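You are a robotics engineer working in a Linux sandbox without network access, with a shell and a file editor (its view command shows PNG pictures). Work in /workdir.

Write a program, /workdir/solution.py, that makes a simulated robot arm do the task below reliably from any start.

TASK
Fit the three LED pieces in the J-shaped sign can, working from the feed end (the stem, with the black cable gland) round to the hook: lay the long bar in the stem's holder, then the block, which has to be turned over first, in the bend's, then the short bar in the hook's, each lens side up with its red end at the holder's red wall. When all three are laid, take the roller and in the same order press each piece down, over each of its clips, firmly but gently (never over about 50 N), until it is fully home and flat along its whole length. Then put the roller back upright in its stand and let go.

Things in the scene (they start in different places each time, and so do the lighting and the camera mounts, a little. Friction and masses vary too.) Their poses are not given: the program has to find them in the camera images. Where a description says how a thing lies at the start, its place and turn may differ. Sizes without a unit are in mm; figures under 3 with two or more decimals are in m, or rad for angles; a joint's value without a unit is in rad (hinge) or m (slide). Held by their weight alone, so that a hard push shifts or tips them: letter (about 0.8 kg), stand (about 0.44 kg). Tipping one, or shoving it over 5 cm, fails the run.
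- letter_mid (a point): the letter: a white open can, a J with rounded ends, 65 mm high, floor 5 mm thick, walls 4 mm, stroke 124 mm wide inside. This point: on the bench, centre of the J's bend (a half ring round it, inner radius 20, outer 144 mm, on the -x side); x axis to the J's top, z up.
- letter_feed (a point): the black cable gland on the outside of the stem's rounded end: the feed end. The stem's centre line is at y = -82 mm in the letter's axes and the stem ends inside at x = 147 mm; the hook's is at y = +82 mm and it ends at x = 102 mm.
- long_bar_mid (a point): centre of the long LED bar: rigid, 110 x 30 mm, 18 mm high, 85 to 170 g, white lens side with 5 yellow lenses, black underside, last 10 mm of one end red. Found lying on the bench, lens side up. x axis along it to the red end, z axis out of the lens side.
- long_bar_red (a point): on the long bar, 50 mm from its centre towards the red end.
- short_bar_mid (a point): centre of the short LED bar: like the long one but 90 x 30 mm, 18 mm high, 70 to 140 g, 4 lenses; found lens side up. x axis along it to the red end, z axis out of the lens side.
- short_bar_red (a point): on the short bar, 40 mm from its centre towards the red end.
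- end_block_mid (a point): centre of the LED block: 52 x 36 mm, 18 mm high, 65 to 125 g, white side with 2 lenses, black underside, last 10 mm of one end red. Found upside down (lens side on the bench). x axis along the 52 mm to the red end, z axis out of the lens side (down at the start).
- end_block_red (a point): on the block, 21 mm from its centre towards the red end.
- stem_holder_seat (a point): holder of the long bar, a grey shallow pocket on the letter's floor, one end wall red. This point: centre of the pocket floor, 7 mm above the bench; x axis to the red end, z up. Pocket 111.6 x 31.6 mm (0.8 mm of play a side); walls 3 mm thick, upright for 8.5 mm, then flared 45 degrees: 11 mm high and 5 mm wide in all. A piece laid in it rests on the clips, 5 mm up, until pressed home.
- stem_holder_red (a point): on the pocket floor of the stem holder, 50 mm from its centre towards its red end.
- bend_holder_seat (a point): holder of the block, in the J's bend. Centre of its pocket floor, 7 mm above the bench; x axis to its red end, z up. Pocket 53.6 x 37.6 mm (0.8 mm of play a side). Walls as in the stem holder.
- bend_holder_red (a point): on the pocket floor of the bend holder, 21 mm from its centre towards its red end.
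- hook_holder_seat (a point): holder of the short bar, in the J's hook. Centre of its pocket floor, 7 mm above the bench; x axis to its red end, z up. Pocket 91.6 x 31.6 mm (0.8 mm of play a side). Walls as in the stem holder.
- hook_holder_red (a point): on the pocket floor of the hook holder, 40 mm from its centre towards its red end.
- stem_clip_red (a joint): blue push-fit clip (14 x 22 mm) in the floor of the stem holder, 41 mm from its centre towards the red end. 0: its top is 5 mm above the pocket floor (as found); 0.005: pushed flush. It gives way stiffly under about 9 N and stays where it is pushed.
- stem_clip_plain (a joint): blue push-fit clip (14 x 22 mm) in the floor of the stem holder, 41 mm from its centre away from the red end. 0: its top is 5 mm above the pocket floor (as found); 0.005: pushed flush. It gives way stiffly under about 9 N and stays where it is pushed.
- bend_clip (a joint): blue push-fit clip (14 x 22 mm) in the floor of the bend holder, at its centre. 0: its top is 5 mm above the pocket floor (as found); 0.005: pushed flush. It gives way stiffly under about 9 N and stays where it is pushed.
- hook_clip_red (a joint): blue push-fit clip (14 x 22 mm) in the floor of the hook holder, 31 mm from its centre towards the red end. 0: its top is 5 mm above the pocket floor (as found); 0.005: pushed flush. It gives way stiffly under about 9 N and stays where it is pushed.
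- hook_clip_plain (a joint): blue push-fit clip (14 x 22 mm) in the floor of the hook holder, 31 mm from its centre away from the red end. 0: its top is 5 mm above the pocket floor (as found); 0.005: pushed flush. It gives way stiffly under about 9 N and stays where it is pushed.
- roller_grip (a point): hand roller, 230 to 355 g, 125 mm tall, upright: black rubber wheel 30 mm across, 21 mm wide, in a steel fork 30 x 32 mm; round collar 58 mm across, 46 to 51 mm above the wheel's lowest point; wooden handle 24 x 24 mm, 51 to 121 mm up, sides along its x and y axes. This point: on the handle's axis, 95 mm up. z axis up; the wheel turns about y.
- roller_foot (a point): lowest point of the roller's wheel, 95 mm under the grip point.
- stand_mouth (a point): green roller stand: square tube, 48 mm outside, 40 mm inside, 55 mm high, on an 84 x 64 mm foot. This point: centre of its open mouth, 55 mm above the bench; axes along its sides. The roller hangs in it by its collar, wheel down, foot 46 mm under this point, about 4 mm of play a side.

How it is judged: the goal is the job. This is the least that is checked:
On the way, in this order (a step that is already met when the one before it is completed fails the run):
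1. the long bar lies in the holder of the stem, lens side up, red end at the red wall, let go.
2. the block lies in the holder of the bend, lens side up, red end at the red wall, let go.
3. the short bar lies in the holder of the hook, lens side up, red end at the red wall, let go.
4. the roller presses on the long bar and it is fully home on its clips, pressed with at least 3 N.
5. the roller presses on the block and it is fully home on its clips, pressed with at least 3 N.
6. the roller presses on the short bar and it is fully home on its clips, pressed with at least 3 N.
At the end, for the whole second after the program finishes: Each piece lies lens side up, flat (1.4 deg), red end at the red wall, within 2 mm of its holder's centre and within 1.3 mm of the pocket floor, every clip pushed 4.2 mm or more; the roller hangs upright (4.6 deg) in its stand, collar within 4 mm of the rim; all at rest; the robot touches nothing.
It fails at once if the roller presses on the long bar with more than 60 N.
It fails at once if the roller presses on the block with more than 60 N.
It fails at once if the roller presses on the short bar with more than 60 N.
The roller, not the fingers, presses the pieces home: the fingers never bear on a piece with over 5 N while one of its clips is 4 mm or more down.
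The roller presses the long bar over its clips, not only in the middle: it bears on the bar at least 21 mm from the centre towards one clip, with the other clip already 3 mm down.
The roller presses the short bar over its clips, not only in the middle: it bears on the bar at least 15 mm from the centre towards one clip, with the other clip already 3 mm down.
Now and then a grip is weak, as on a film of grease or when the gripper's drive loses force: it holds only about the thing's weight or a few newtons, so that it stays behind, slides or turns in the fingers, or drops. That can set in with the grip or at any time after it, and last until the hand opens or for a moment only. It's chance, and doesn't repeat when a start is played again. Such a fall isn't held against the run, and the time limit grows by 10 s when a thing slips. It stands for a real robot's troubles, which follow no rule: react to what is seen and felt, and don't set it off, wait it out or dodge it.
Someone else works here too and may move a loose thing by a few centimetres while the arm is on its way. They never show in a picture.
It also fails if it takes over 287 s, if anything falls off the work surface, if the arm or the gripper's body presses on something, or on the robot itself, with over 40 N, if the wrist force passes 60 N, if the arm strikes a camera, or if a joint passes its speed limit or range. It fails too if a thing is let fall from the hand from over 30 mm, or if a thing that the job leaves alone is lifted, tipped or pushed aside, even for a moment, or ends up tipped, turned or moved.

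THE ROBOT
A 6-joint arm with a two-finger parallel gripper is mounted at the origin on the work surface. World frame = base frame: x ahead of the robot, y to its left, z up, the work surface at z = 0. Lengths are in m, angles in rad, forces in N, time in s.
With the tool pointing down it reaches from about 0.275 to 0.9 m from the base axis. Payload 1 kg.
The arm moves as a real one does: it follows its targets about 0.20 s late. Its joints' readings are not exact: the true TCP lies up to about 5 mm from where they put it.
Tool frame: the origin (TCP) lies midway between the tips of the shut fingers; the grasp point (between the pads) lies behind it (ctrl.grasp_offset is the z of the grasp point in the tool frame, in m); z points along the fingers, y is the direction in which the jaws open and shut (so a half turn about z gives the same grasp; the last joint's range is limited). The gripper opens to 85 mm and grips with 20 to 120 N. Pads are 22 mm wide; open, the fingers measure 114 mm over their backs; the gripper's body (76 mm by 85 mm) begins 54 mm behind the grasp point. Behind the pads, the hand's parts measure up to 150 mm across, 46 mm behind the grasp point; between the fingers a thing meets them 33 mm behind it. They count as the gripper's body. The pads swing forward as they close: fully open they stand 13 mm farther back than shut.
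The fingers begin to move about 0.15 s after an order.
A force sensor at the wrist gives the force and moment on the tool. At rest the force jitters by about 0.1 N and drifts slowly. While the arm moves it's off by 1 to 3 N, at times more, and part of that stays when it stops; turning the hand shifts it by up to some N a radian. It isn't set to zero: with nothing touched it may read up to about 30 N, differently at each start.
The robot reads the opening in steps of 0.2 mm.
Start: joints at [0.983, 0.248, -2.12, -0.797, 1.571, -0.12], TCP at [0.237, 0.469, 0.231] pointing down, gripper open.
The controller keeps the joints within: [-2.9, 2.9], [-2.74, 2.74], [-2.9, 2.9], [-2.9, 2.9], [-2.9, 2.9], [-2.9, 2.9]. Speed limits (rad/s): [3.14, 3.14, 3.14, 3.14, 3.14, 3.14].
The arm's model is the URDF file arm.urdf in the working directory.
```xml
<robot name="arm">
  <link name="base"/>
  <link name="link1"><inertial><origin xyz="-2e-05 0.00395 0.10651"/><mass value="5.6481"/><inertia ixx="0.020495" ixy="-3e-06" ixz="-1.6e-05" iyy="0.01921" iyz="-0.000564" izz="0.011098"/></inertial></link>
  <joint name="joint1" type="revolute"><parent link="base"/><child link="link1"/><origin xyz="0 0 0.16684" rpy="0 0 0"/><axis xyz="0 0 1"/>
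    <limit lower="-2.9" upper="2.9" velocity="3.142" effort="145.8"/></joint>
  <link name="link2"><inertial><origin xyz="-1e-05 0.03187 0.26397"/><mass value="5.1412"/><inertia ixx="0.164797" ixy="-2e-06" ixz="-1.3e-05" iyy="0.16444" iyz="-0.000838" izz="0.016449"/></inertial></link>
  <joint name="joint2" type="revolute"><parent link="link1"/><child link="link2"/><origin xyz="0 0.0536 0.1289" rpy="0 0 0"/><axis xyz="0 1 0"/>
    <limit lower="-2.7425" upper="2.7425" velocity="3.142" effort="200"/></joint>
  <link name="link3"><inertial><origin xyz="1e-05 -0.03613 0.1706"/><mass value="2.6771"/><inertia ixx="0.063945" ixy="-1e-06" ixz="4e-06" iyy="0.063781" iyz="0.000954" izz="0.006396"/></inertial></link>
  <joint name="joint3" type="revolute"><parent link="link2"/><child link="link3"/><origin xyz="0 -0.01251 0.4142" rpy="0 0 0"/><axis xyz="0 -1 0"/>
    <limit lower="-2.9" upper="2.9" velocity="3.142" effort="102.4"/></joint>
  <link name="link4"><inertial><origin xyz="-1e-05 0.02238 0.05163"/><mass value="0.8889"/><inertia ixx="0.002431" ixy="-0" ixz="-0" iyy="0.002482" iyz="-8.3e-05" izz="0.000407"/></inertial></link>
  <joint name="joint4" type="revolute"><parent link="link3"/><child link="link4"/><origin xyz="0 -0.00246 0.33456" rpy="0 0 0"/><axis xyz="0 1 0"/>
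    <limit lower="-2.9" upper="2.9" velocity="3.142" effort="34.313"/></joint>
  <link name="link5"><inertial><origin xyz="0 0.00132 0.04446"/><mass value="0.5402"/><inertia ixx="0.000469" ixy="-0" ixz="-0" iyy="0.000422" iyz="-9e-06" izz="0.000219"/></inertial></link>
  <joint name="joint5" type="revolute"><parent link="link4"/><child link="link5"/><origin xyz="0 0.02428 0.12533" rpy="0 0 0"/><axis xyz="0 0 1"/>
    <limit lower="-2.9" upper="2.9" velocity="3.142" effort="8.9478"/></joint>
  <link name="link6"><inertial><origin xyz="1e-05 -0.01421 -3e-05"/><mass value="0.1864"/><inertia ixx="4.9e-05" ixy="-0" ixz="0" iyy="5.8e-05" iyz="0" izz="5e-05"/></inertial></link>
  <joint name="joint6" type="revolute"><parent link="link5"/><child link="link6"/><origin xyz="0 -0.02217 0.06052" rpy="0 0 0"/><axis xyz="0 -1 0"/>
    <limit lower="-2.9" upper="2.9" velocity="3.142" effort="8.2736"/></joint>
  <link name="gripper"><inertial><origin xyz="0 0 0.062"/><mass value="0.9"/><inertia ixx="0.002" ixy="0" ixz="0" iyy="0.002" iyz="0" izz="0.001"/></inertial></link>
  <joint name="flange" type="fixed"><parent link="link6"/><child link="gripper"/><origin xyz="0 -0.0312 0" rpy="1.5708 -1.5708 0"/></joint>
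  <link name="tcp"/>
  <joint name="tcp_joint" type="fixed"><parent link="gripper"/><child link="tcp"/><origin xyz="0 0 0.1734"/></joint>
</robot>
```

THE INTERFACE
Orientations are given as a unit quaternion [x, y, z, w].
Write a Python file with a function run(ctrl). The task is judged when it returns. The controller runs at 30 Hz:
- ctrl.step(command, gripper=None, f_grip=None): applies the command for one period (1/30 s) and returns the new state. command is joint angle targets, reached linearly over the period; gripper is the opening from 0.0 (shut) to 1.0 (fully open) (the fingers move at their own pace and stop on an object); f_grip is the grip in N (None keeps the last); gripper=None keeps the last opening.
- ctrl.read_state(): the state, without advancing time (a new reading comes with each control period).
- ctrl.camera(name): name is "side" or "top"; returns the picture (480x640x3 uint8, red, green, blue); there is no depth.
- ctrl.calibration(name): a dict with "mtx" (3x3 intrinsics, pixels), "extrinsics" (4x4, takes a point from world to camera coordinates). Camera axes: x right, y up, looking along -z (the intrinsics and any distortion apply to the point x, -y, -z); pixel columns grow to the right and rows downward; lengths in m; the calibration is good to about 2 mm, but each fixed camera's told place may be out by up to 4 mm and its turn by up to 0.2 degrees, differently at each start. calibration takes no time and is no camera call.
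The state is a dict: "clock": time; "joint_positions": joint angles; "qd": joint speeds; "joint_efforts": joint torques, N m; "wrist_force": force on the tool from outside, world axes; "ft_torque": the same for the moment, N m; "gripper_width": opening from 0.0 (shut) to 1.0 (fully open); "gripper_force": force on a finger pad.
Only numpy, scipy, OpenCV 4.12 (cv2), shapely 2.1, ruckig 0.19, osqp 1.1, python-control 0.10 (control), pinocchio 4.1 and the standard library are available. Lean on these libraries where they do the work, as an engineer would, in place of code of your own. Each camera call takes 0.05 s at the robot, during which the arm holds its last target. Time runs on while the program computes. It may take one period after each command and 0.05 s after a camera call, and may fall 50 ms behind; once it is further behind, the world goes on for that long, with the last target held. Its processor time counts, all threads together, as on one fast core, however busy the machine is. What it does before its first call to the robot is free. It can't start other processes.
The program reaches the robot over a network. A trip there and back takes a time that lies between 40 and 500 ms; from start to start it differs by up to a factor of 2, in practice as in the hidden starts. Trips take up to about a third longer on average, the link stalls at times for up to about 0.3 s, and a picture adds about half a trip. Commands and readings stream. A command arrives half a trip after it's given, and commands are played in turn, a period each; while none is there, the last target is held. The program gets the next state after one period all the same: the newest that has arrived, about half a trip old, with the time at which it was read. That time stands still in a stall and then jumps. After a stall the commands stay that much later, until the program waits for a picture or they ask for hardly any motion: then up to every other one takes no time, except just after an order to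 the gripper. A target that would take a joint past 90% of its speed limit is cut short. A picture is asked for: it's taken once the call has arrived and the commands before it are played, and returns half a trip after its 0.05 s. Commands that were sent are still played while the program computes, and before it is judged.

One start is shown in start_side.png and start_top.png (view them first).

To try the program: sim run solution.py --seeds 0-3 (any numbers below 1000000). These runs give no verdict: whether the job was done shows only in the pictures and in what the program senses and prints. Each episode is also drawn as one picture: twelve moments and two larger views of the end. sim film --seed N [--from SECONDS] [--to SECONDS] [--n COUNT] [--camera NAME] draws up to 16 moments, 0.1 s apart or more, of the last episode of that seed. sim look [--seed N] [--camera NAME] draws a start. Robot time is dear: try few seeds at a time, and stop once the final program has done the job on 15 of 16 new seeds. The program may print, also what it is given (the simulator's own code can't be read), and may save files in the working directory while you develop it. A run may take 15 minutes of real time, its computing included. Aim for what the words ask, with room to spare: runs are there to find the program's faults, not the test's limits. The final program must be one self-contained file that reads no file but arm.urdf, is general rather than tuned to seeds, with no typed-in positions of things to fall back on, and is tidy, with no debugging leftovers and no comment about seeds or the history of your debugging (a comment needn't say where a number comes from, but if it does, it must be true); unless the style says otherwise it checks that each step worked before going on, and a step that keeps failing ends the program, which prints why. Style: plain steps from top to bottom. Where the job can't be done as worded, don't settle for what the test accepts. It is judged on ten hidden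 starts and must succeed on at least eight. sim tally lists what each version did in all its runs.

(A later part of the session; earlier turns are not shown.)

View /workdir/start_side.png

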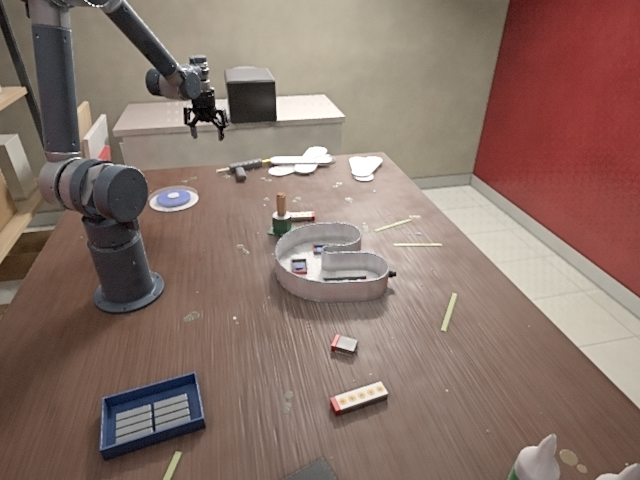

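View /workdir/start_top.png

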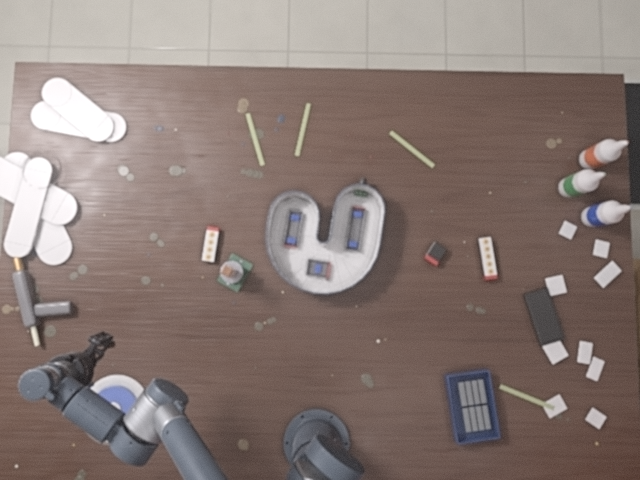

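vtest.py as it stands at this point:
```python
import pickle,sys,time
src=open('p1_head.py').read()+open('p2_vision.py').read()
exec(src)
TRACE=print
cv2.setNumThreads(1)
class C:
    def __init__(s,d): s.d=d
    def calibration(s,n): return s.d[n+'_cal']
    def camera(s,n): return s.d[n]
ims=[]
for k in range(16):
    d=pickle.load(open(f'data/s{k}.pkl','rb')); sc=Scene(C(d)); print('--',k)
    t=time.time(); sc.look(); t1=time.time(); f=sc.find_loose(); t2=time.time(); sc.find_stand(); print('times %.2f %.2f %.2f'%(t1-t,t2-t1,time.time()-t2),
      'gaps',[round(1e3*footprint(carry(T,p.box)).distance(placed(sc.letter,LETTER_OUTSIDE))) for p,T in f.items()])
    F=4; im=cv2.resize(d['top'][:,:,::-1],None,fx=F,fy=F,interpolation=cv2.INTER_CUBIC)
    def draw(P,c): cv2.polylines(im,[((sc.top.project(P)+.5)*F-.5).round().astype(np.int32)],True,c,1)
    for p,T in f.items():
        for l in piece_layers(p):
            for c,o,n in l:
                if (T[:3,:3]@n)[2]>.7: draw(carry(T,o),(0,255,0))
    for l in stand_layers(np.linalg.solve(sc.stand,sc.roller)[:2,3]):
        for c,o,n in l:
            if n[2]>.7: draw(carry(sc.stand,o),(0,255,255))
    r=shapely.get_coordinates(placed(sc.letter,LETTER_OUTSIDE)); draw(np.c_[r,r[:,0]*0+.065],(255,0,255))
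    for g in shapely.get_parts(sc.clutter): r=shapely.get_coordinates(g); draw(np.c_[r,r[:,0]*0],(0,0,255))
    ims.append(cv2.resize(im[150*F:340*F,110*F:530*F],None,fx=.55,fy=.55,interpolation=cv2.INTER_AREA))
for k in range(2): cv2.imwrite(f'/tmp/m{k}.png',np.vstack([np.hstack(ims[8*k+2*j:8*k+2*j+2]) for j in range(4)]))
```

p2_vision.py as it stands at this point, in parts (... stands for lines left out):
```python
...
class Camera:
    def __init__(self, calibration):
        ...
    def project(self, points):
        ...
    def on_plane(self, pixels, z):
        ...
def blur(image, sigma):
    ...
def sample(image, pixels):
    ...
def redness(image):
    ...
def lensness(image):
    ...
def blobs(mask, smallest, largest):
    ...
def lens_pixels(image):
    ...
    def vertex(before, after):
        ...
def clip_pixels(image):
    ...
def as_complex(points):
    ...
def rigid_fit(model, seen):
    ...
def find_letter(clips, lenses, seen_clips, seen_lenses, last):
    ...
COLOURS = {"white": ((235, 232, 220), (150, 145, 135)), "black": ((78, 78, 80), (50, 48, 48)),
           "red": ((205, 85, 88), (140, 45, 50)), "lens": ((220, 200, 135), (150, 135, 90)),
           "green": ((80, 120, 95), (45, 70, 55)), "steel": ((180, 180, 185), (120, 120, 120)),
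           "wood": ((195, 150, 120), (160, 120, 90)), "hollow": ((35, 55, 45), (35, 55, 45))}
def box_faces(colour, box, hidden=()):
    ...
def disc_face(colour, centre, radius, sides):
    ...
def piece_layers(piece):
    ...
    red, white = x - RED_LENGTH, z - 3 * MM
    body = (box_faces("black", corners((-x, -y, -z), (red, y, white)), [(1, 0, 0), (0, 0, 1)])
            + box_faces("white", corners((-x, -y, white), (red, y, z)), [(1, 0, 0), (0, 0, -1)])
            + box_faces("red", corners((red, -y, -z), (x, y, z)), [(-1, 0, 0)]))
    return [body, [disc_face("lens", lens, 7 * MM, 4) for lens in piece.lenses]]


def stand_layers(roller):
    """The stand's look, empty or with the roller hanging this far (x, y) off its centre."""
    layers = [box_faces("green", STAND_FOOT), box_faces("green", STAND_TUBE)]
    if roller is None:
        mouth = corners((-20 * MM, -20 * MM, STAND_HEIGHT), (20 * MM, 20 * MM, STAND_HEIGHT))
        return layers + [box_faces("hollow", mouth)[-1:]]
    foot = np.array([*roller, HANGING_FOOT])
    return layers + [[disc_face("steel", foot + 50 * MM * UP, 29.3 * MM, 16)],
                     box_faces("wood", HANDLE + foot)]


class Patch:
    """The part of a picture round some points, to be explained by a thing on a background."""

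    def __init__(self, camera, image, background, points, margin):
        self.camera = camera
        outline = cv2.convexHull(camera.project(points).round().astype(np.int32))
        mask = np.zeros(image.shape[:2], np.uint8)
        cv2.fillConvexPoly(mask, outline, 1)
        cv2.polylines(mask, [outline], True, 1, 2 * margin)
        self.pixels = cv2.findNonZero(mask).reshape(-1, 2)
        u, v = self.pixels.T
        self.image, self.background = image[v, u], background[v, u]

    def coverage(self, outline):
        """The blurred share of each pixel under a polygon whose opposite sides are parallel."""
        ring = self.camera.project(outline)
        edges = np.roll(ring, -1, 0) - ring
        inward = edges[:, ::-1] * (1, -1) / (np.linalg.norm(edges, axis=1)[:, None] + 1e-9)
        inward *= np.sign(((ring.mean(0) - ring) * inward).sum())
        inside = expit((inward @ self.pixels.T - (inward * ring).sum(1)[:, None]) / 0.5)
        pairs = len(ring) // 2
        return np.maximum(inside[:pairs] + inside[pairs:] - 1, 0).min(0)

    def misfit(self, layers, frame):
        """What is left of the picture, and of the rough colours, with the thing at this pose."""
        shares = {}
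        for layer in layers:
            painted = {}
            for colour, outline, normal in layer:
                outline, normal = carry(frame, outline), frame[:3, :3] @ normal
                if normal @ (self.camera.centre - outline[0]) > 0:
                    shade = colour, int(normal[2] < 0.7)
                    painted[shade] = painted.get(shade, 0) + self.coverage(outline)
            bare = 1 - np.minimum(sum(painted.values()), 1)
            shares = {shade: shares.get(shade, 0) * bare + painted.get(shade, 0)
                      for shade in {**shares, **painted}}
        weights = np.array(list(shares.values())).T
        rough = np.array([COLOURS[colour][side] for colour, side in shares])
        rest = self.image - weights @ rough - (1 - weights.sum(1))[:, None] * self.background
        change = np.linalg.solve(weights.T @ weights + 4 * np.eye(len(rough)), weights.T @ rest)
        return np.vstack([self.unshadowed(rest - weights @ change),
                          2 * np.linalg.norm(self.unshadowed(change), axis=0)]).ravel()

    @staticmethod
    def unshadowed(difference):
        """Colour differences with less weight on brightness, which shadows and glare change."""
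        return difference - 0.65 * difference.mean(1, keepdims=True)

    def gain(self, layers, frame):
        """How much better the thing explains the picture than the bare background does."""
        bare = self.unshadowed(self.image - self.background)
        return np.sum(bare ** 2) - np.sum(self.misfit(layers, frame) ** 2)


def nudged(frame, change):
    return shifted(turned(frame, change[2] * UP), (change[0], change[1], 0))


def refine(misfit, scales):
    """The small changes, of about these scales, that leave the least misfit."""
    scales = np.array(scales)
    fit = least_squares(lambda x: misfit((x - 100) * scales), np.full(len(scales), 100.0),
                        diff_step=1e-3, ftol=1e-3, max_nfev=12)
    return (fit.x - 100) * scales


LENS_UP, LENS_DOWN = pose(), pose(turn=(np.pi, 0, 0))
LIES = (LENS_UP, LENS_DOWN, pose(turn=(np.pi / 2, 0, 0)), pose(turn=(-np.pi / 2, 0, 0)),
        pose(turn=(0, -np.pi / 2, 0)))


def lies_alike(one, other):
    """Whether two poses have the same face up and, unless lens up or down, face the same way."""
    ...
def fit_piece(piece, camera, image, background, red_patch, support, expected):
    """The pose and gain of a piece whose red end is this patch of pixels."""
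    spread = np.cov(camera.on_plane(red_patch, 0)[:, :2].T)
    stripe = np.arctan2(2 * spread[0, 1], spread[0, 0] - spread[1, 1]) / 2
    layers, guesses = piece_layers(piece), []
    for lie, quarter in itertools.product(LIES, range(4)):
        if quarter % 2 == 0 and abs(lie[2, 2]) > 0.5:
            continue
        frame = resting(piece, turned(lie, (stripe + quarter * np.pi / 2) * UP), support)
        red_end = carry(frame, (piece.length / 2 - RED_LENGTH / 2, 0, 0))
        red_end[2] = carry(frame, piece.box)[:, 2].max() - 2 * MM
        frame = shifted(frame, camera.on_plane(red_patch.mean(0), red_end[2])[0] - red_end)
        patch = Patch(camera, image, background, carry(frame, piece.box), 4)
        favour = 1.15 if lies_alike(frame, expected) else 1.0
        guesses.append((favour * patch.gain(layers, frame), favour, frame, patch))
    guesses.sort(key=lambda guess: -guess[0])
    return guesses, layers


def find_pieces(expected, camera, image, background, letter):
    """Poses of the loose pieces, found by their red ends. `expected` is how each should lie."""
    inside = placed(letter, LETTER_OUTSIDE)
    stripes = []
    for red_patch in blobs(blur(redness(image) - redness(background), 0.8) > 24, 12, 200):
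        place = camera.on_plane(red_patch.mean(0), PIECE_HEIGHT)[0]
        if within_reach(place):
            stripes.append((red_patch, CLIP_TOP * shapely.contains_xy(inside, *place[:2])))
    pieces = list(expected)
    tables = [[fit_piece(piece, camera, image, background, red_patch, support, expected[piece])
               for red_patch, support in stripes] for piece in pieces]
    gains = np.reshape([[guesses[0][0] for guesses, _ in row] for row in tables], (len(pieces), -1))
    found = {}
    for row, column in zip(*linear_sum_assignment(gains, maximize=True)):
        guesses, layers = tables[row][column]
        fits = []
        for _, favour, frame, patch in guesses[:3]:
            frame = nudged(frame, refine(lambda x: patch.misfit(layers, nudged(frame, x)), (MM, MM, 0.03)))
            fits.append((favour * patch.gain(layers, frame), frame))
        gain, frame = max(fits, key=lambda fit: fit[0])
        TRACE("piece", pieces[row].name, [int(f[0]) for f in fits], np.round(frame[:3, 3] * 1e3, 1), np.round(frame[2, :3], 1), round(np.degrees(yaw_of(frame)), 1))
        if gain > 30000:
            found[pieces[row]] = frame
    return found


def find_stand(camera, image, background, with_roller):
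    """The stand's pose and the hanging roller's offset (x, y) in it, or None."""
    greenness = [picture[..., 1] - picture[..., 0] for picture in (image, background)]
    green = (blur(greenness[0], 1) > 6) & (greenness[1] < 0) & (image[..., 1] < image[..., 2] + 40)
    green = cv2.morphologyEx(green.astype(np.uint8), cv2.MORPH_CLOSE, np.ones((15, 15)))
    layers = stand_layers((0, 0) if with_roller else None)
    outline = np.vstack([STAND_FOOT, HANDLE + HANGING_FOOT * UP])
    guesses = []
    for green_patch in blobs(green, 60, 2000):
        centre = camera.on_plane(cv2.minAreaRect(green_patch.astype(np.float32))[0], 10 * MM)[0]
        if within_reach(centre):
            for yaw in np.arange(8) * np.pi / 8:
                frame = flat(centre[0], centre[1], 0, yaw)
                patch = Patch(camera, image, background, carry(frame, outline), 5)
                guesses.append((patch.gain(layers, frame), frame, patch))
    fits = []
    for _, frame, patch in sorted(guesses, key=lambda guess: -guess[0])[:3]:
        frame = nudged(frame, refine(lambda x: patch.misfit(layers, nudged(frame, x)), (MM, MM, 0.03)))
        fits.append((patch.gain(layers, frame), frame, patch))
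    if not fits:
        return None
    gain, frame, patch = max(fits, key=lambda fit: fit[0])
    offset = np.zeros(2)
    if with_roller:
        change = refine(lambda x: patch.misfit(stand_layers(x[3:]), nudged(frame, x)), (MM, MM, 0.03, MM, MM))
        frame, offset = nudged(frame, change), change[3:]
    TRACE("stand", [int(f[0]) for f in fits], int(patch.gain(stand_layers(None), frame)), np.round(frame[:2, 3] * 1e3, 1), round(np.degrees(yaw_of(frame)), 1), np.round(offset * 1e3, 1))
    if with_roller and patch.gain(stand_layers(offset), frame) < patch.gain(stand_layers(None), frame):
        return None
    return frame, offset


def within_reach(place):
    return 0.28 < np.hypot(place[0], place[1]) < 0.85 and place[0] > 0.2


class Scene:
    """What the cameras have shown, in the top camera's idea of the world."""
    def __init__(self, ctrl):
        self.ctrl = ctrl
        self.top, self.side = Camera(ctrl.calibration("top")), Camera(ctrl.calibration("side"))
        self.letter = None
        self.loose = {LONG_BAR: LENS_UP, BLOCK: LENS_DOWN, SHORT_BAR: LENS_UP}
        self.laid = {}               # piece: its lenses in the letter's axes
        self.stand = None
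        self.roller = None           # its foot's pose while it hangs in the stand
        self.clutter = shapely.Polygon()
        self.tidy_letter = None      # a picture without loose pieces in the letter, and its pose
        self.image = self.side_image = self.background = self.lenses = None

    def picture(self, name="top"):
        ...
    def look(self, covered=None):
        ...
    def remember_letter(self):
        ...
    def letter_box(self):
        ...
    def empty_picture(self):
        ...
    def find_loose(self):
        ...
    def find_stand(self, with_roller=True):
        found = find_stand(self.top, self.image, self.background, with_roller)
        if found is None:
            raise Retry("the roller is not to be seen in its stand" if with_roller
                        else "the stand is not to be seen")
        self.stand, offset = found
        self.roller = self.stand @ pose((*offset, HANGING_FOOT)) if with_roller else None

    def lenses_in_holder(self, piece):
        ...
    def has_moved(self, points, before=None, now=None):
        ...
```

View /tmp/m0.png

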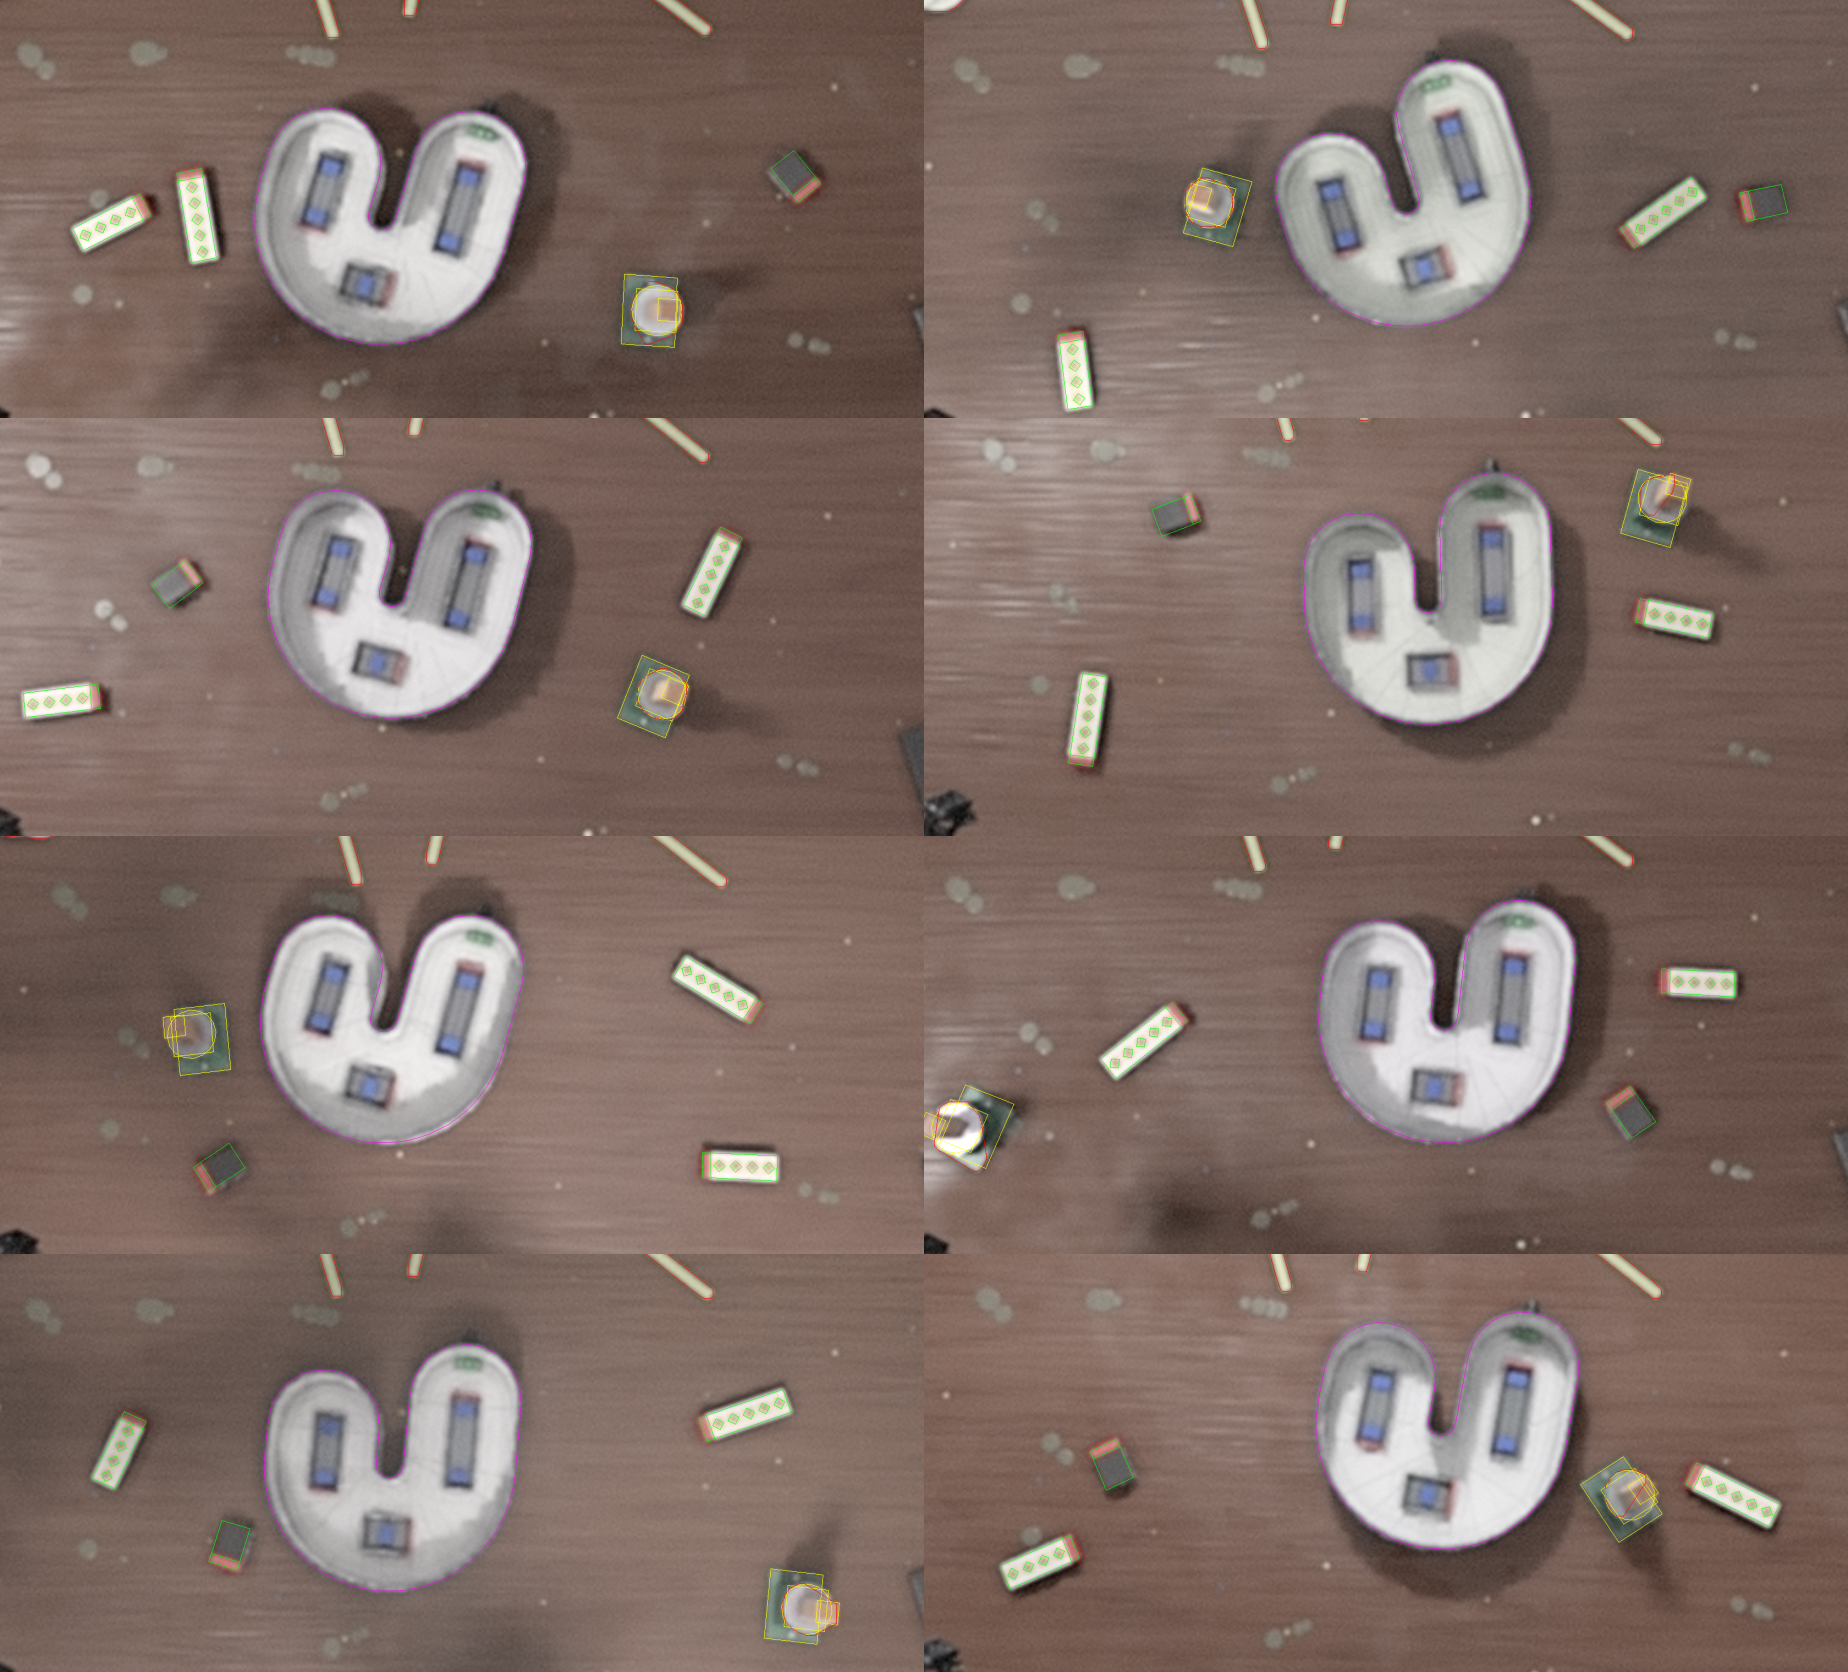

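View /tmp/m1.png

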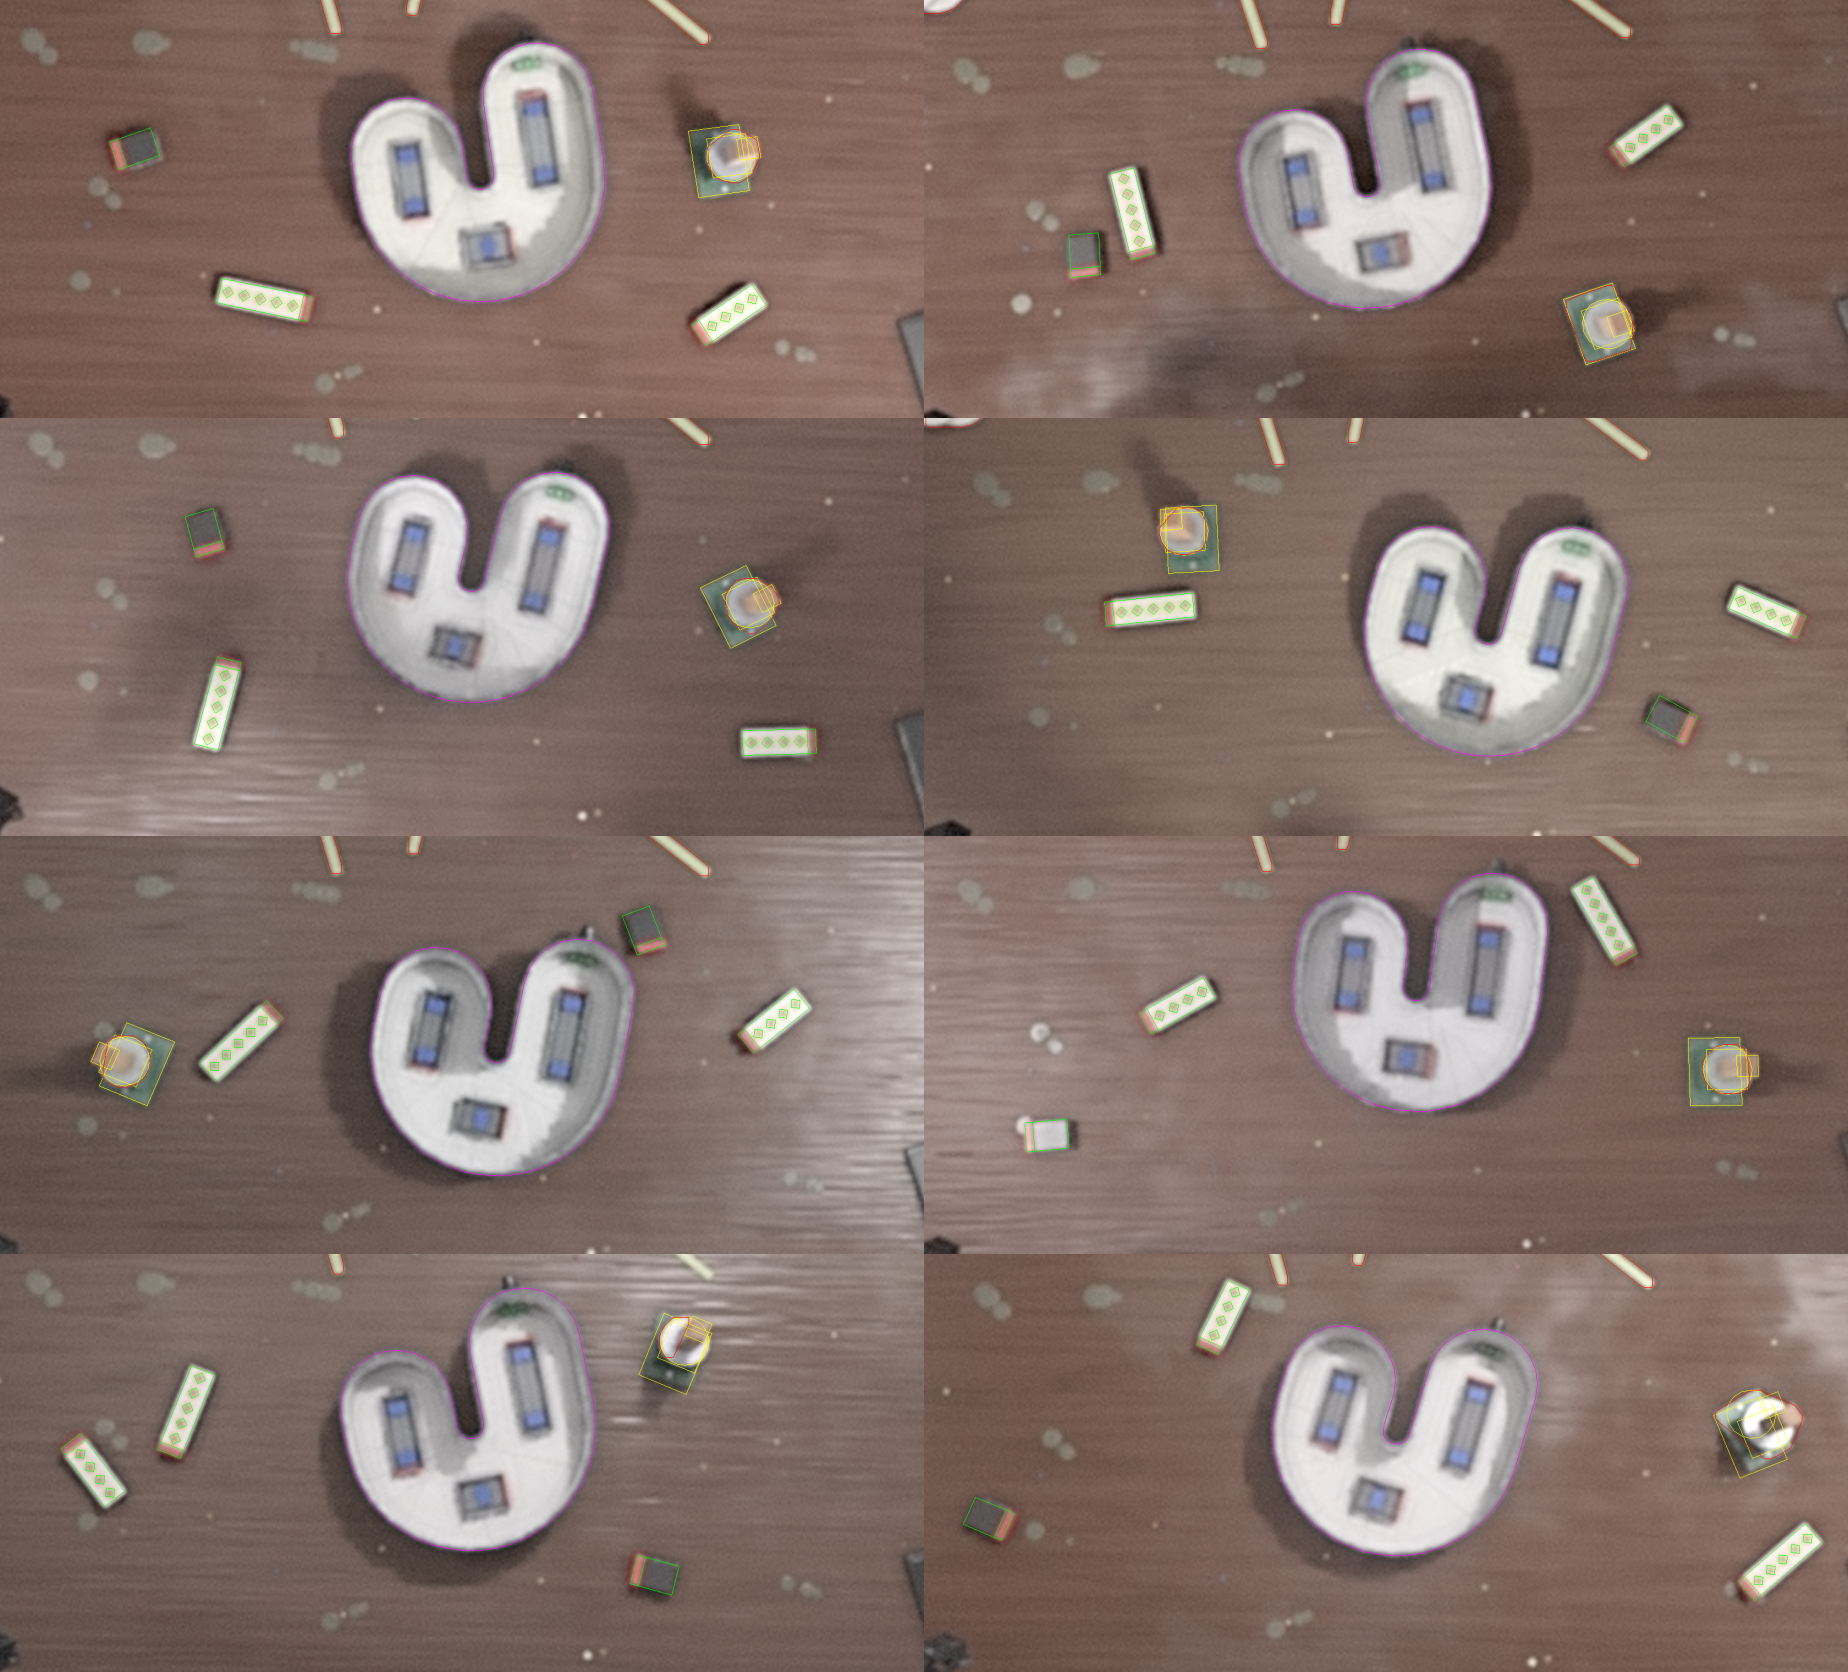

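```bash
cd /workdir; python - <<'E'
s=open('p2_vision.py').read()
s=s.replace('''    def __init__(self, camera, image, background, points, margin):
        self.camera = camera
''','''    def __init__(self, camera, image, background, points, margin, brightness_weight):
        self.camera, self.brightness_weight = camera, brightness_weight
''')
s=s.replace('''    @staticmethod
    def unshadowed(difference):''','''    def unshadowed(self, difference):''').replace("0.65 * difference.mean","(1 - self.brightness_weight) * difference.mean")
s=s.replace("carry(frame, piece.box), 4)","carry(frame, piece.box), 4, 0.35)")
a=s.index("def find_stand(camera"); b=s.index("def within_reach")
s=s[:a]+'''def find_stand(camera, image, background, with_roller):
    """The stand's pose, or None if it is not seen or does not hold the roller as it should."""
    greenness = blur(image[..., 1] - image[..., 0], 1)
    unlike_bench = greenness - (background[..., 1] - background[..., 0]) > 12
    layers = stand_layers(with_roller)
    outline = np.vstack([STAND_FOOT, HANDLE + HANGING_FOOT * UP])
    guesses = []
    for pixels in blobs(unlike_bench, 200, 3000):
        green = pixels[greenness[pixels[:, 1], pixels[:, 0]] > 4]
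        if len(green) < 20 or not within_reach(camera.on_plane(green.mean(0), 0)[0]):
            continue
        for part, yaw in itertools.product((pixels, green), np.arange(8) * np.pi / 8):
            x, y, _ = camera.on_plane(cv2.minAreaRect(part.astype(np.float32))[0], 15 * MM)[0]
            frame = flat(x, y, 0, yaw)
            patch = Patch(camera, image, background, carry(frame, outline), 5, 0.08)
            guesses.append((patch.gain(layers, frame), frame, patch))
    fits = []
    for _, frame, patch in sorted(guesses, key=lambda guess: -guess[0])[:4]:
        frame = patch.fit(layers, frame)
        fits.append((patch.gain(layers, frame), frame, patch))
    if not fits:
        return None
    gain, frame, patch = max(fits, key=lambda fit: fit[0])
    TRACE("stand", [int(f[0]) for f in fits], int(patch.gain(stand_layers(not with_roller), frame)), np.round(frame[:2, 3] * 1e3, 1), round(np.degrees(yaw_of(frame)), 1))
    if with_roller and gain < patch.gain(stand_layers(False), frame):
        return None
    return frame


'''+s[b:]
a=s.index("def stand_layers"); b=s.index("class Patch")
s=s[:a]+'''def stand_layers(with_roller):
    """The stand's look, empty or with the roller hanging in it."""
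    layers = [box_faces("green", STAND_FOOT), box_faces("green", STAND_TUBE)]
    if with_roller:
        return layers + [[disc_face("steel", (HANGING_FOOT + 50 * MM) * UP, 29.3 * MM, 16)],
                         box_faces("wood", HANDLE + HANGING_FOOT * UP)]
    mouth = corners((-20 * MM, -20 * MM, STAND_HEIGHT), (20 * MM, 20 * MM, STAND_HEIGHT))
    return layers + [box_faces("hollow", mouth)[-1:]]


'''+s[b:]
a=s.index("\ndef nudged"); b=s.index("LENS_UP, LENS_DOWN =")
s=s[:a]+'''    def fit(self, layers, frame):
        """The pose, slid and turned on the bench, at which the thing explains the picture best."""
        def moved(x):
            steps = x - 100      # offset, so that the solver's relative steps have a useful size
            return shifted(turned(frame, 0.03 * steps[2] * UP), (steps[0] * MM, steps[1] * MM, 0))

        return moved(least_squares(lambda x: self.misfit(layers, moved(x)), np.full(3, 100.0),
                                   diff_step=1e-3, ftol=1e-3, max_nfev=12).x)


'''+s[b:]
s=s.replace("frame = nudged(frame, refine(lambda x: patch.misfit(layers, nudged(frame, x)), (MM, MM, 0.03)))","frame = patch.fit(layers, frame)")
s=s.replace('''        self.stand, offset = found
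        self.roller = self.stand @ pose((*offset, HANGING_FOOT)) if with_roller else None
''','''        self.stand = found
''').replace("        self.roller = None           # its foot's pose while it hangs in the stand\n","")
open('p2_vision.py','w').write(s)
s=open('vtest.py').read()
s=s.replace("np.linalg.solve(sc.stand,sc.roller)[:2,3]","True")
s=s.replace("    F=4;","""    for p in (LONG_BAR,SHORT_BAR):
        T=f[p]; xs=np.arange(-70,70,.2)*MM; G=sc.image[...,1]
        prof=np.mean([sample(G,sc.top.project(carry(T,np.c_[xs,xs*0+y,xs*0+.009]))) for y in (-.009,.009)],0)
        hi=np.median(prof[abs(xs)<.03]); e=[]
        for x0,sg in ((-p.length/2,-1),(p.length/2-.01,1)):
            k=abs(xs-x0)<.006; lo=prof[k].min(); e.append(x0+sg*(np.clip((prof[k]-lo)/(hi-lo),0,1).sum()*.2e-3-.006))
        L=carry(np.linalg.inv(T),sc.top.on_plane(lens_pixels(sc.image),.018)); n=L[np.linalg.norm(p.lenses[:,None]-L,axis=2).argmin(1)]
        print('   lens-white',np.round((n[:,0]-p.lenses[:,0]-(np.mean(e)+.005))*1e3,1),'white len',round((e[1]-e[0])*1e3,1),'centre',round(np.mean(e)*1e3,1))
    F=4;""")
s=s.replace("ims.append(cv2.resize(im[150*F:340*F,110*F:530*F],None,fx=.55,fy=.55,interpolation=cv2.INTER_AREA))","u,v=(sc.top.project(sc.stand[:3,3])*F).astype(int); ims.append(cv2.resize(im[v-110:v+110,u-110:u+110],None,fx=1.6,fy=1.6))")
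s=s[:s.index("for k in range(2)")]+"cv2.imwrite('/tmp/m0.png',np.vstack([np.hstack(ims[4*j:4*j+4]) for j in range(4)]))\n"
open('vtest.py','w').write(s)
E
OMP_NUM_THREADS=1 OPENBLAS_NUM_THREADS=1 python vtest.py | grep -e stand -e lens- -e times
```

View /tmp/m0.png

```text
stand [330587, 330578, 330523, 330403] 262174 [ 391.2 -225.2] -4.3
times 0.04 0.38 0.29 gaps [59, 300, 135]
   lens-white [0.4 0.4 0.3 0.5 0.4] white len 103.1 centre -5.4
   lens-white [-0.1  0.4  0.   0.5] white len 82.7 centre -5.4
stand [250595, 250595, 250474, 250416] 175717 [518.5 222.8] 163.5
times 0.03 0.39 0.27 gaps [117, 265, 274]
   lens-white [-0.2  0.3 -0.   0.4  0.6] white len 102.0 centre -5.1
   lens-white [0.2 0.7 0.9 0.9] white len 82.5 centre -5.7
stand [369059, 369064, 368439, 368432] 302136 [ 433.3 -240.3] 159.0
times 0.03 0.42 0.26 gaps [201, 88, 227]
   lens-white [-0.3  0.2  0.   0.   0.6] white len 103.7 centre -5.7
   lens-white [-0.5 -0.  -0.1  0.2] white len 82.6 centre -5.6
stand [359500, 359499, 359448, 359444] 277731 [ 652.6 -304.1] 166.3
times 0.03 0.42 0.29 gaps [257, 143, 110]
   lens-white [-0.1  0.1  0.2  0.1  0.7] white len 102.8 centre -5.2
   lens-white [-0.4  0.   0.1  0. ] white len 82.6 centre -5.1
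stand [271653, 271652, 271566, 271556] 216401 [524.6 348.9] 7.0
times 0.03 0.37 0.29 gaps [187, 94, 269]
   lens-white [ 0.2  0.5 -0.   0.3 -0.2] white len 102.4 centre -5.3
   lens-white [-0.1  0.1  0.1  0.2] white len 82.6 centre -5.1
stand [406274, 405962, 406204, 406020] 329723 [409.7 504.7] 150.0
times 0.03 0.36 0.34 gaps [162, 77, 116]
   lens-white [0.2 0.3 0.1 0.2 0.3] white len 102.9 centre -5.2
   lens-white [-0.   0.3 -0.1 -0.1] white len 83.2 centre -5.0
stand [389548, 389482, 389549, 389423] 314539 [ 347.8 -405.1] -4.8
times 0.03 0.42 0.32 gaps [220, 40, 158]
   lens-white [-0.3  0.2  0.   0.   0.1] white len 102.4 centre -5.0
   lens-white [0.4 0.4 0.3 1.3] white len 82.3 centre -5.4
stand [421048, 420868, 420912, 421061] 375124 [ 477.8 -262.5] 34.3
times 0.03 0.42 0.31 gaps [157, 231, 316]
   lens-white [-0.2  0.2  0.1  0.2  0. ] white len 102.8 centre -5.0
   lens-white [-0.1 -0.  -0.  -0.3] white len 82.2 centre -4.9
stand [720098, 719616, 720089, 719637] 651953 [ 578.  -329.4] 9.7
times 0.03 0.38 0.32 gaps [100, 238, 166]
   lens-white [-0.2  0.2  0.1  0.2  0.3] white len 103.1 centre -5.1
   lens-white [-0.   0.4  0.6  0.2] white len 82.9 centre -5.1
stand [551026, 551021, 551196, 551193] 490621 [ 373.3 -250.9] 15.7
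times 0.03 0.41 0.31 gaps [125, 188, 157]
   lens-white [-0.   0.1  0.3  0.1  0.4] white len 102.5 centre -5.0
   lens-white [-0.2 -0.1  0.3  0.5] white len 83.4 centre -4.8
stand [389364, 389386, 388769, 388802] 309486 [ 524.9 -346.3] 26.4
times 0.03 0.43 0.28 gaps [152, 161, 232]
   lens-white [1.3 1.4 1.5 1.3 1.5] white len 102.0 centre -6.0
   lens-white [0.6 0.7 0.5 0.8] white len 82.9 centre -5.1
stand [364065, 364066, 363966, 362449] 253307 [627.5 268. ] 4.0
times 0.03 0.41 0.28 gaps [214, 75, 135]
   lens-white [0.1 0.4 0.4 0.3 0.9] white len 103.0 centre -5.5
   lens-white [0.3 0.6 0.8 1.2] white len 83.0 centre -5.5
stand [326858, 326685, 325760, 326004] 263249 [485.5 402. ] 158.7
times 0.03 0.39 0.24 gaps [115, 30, 139]
   lens-white [-0.3  0.1 -0.  -0.2  0. ] white len 102.6 centre -5.1
   lens-white [-0.3 -0.2  0.1 -0.1] white len 82.3 centre -6.0
stand [461744, 461644, 460566, 460908] 415012 [ 476.4 -392.5] 0.2
times 0.03 0.39 0.25 gaps [53, 307, 100]
   lens-white [0.2 0.2 0.3 0.3 0.3] white len 102.5 centre -5.1
   lens-white [-0.3  0.3  0.1  0.5] white len 82.9 centre -5.0
stand [191310, 191276, 191311, 191269] 107862 [ 637.9 -260.9] 166.1
times 0.03 0.34 0.27 gaps [165, 108, 280]
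   lens-white [0.1 0.7 0.3 0.3 0.7] white len 102.4 centre -5.5
   lens-white [-0.1  0.3  0.   0.7] white len 83.0 centre -5.7
stand [558253, 557856, 545344, 558412] 504884 [ 549.5 -431.7] 29.3
times 0.03 0.37 0.32 gaps [305, 332, 92]
   lens-white [0.4 0.7 0.5 0.4 0.4] white len 102.5 centre -5.2
   lens-white [-0.   0.2 -0.   1. ] white len 82.6 centre -5.3
```

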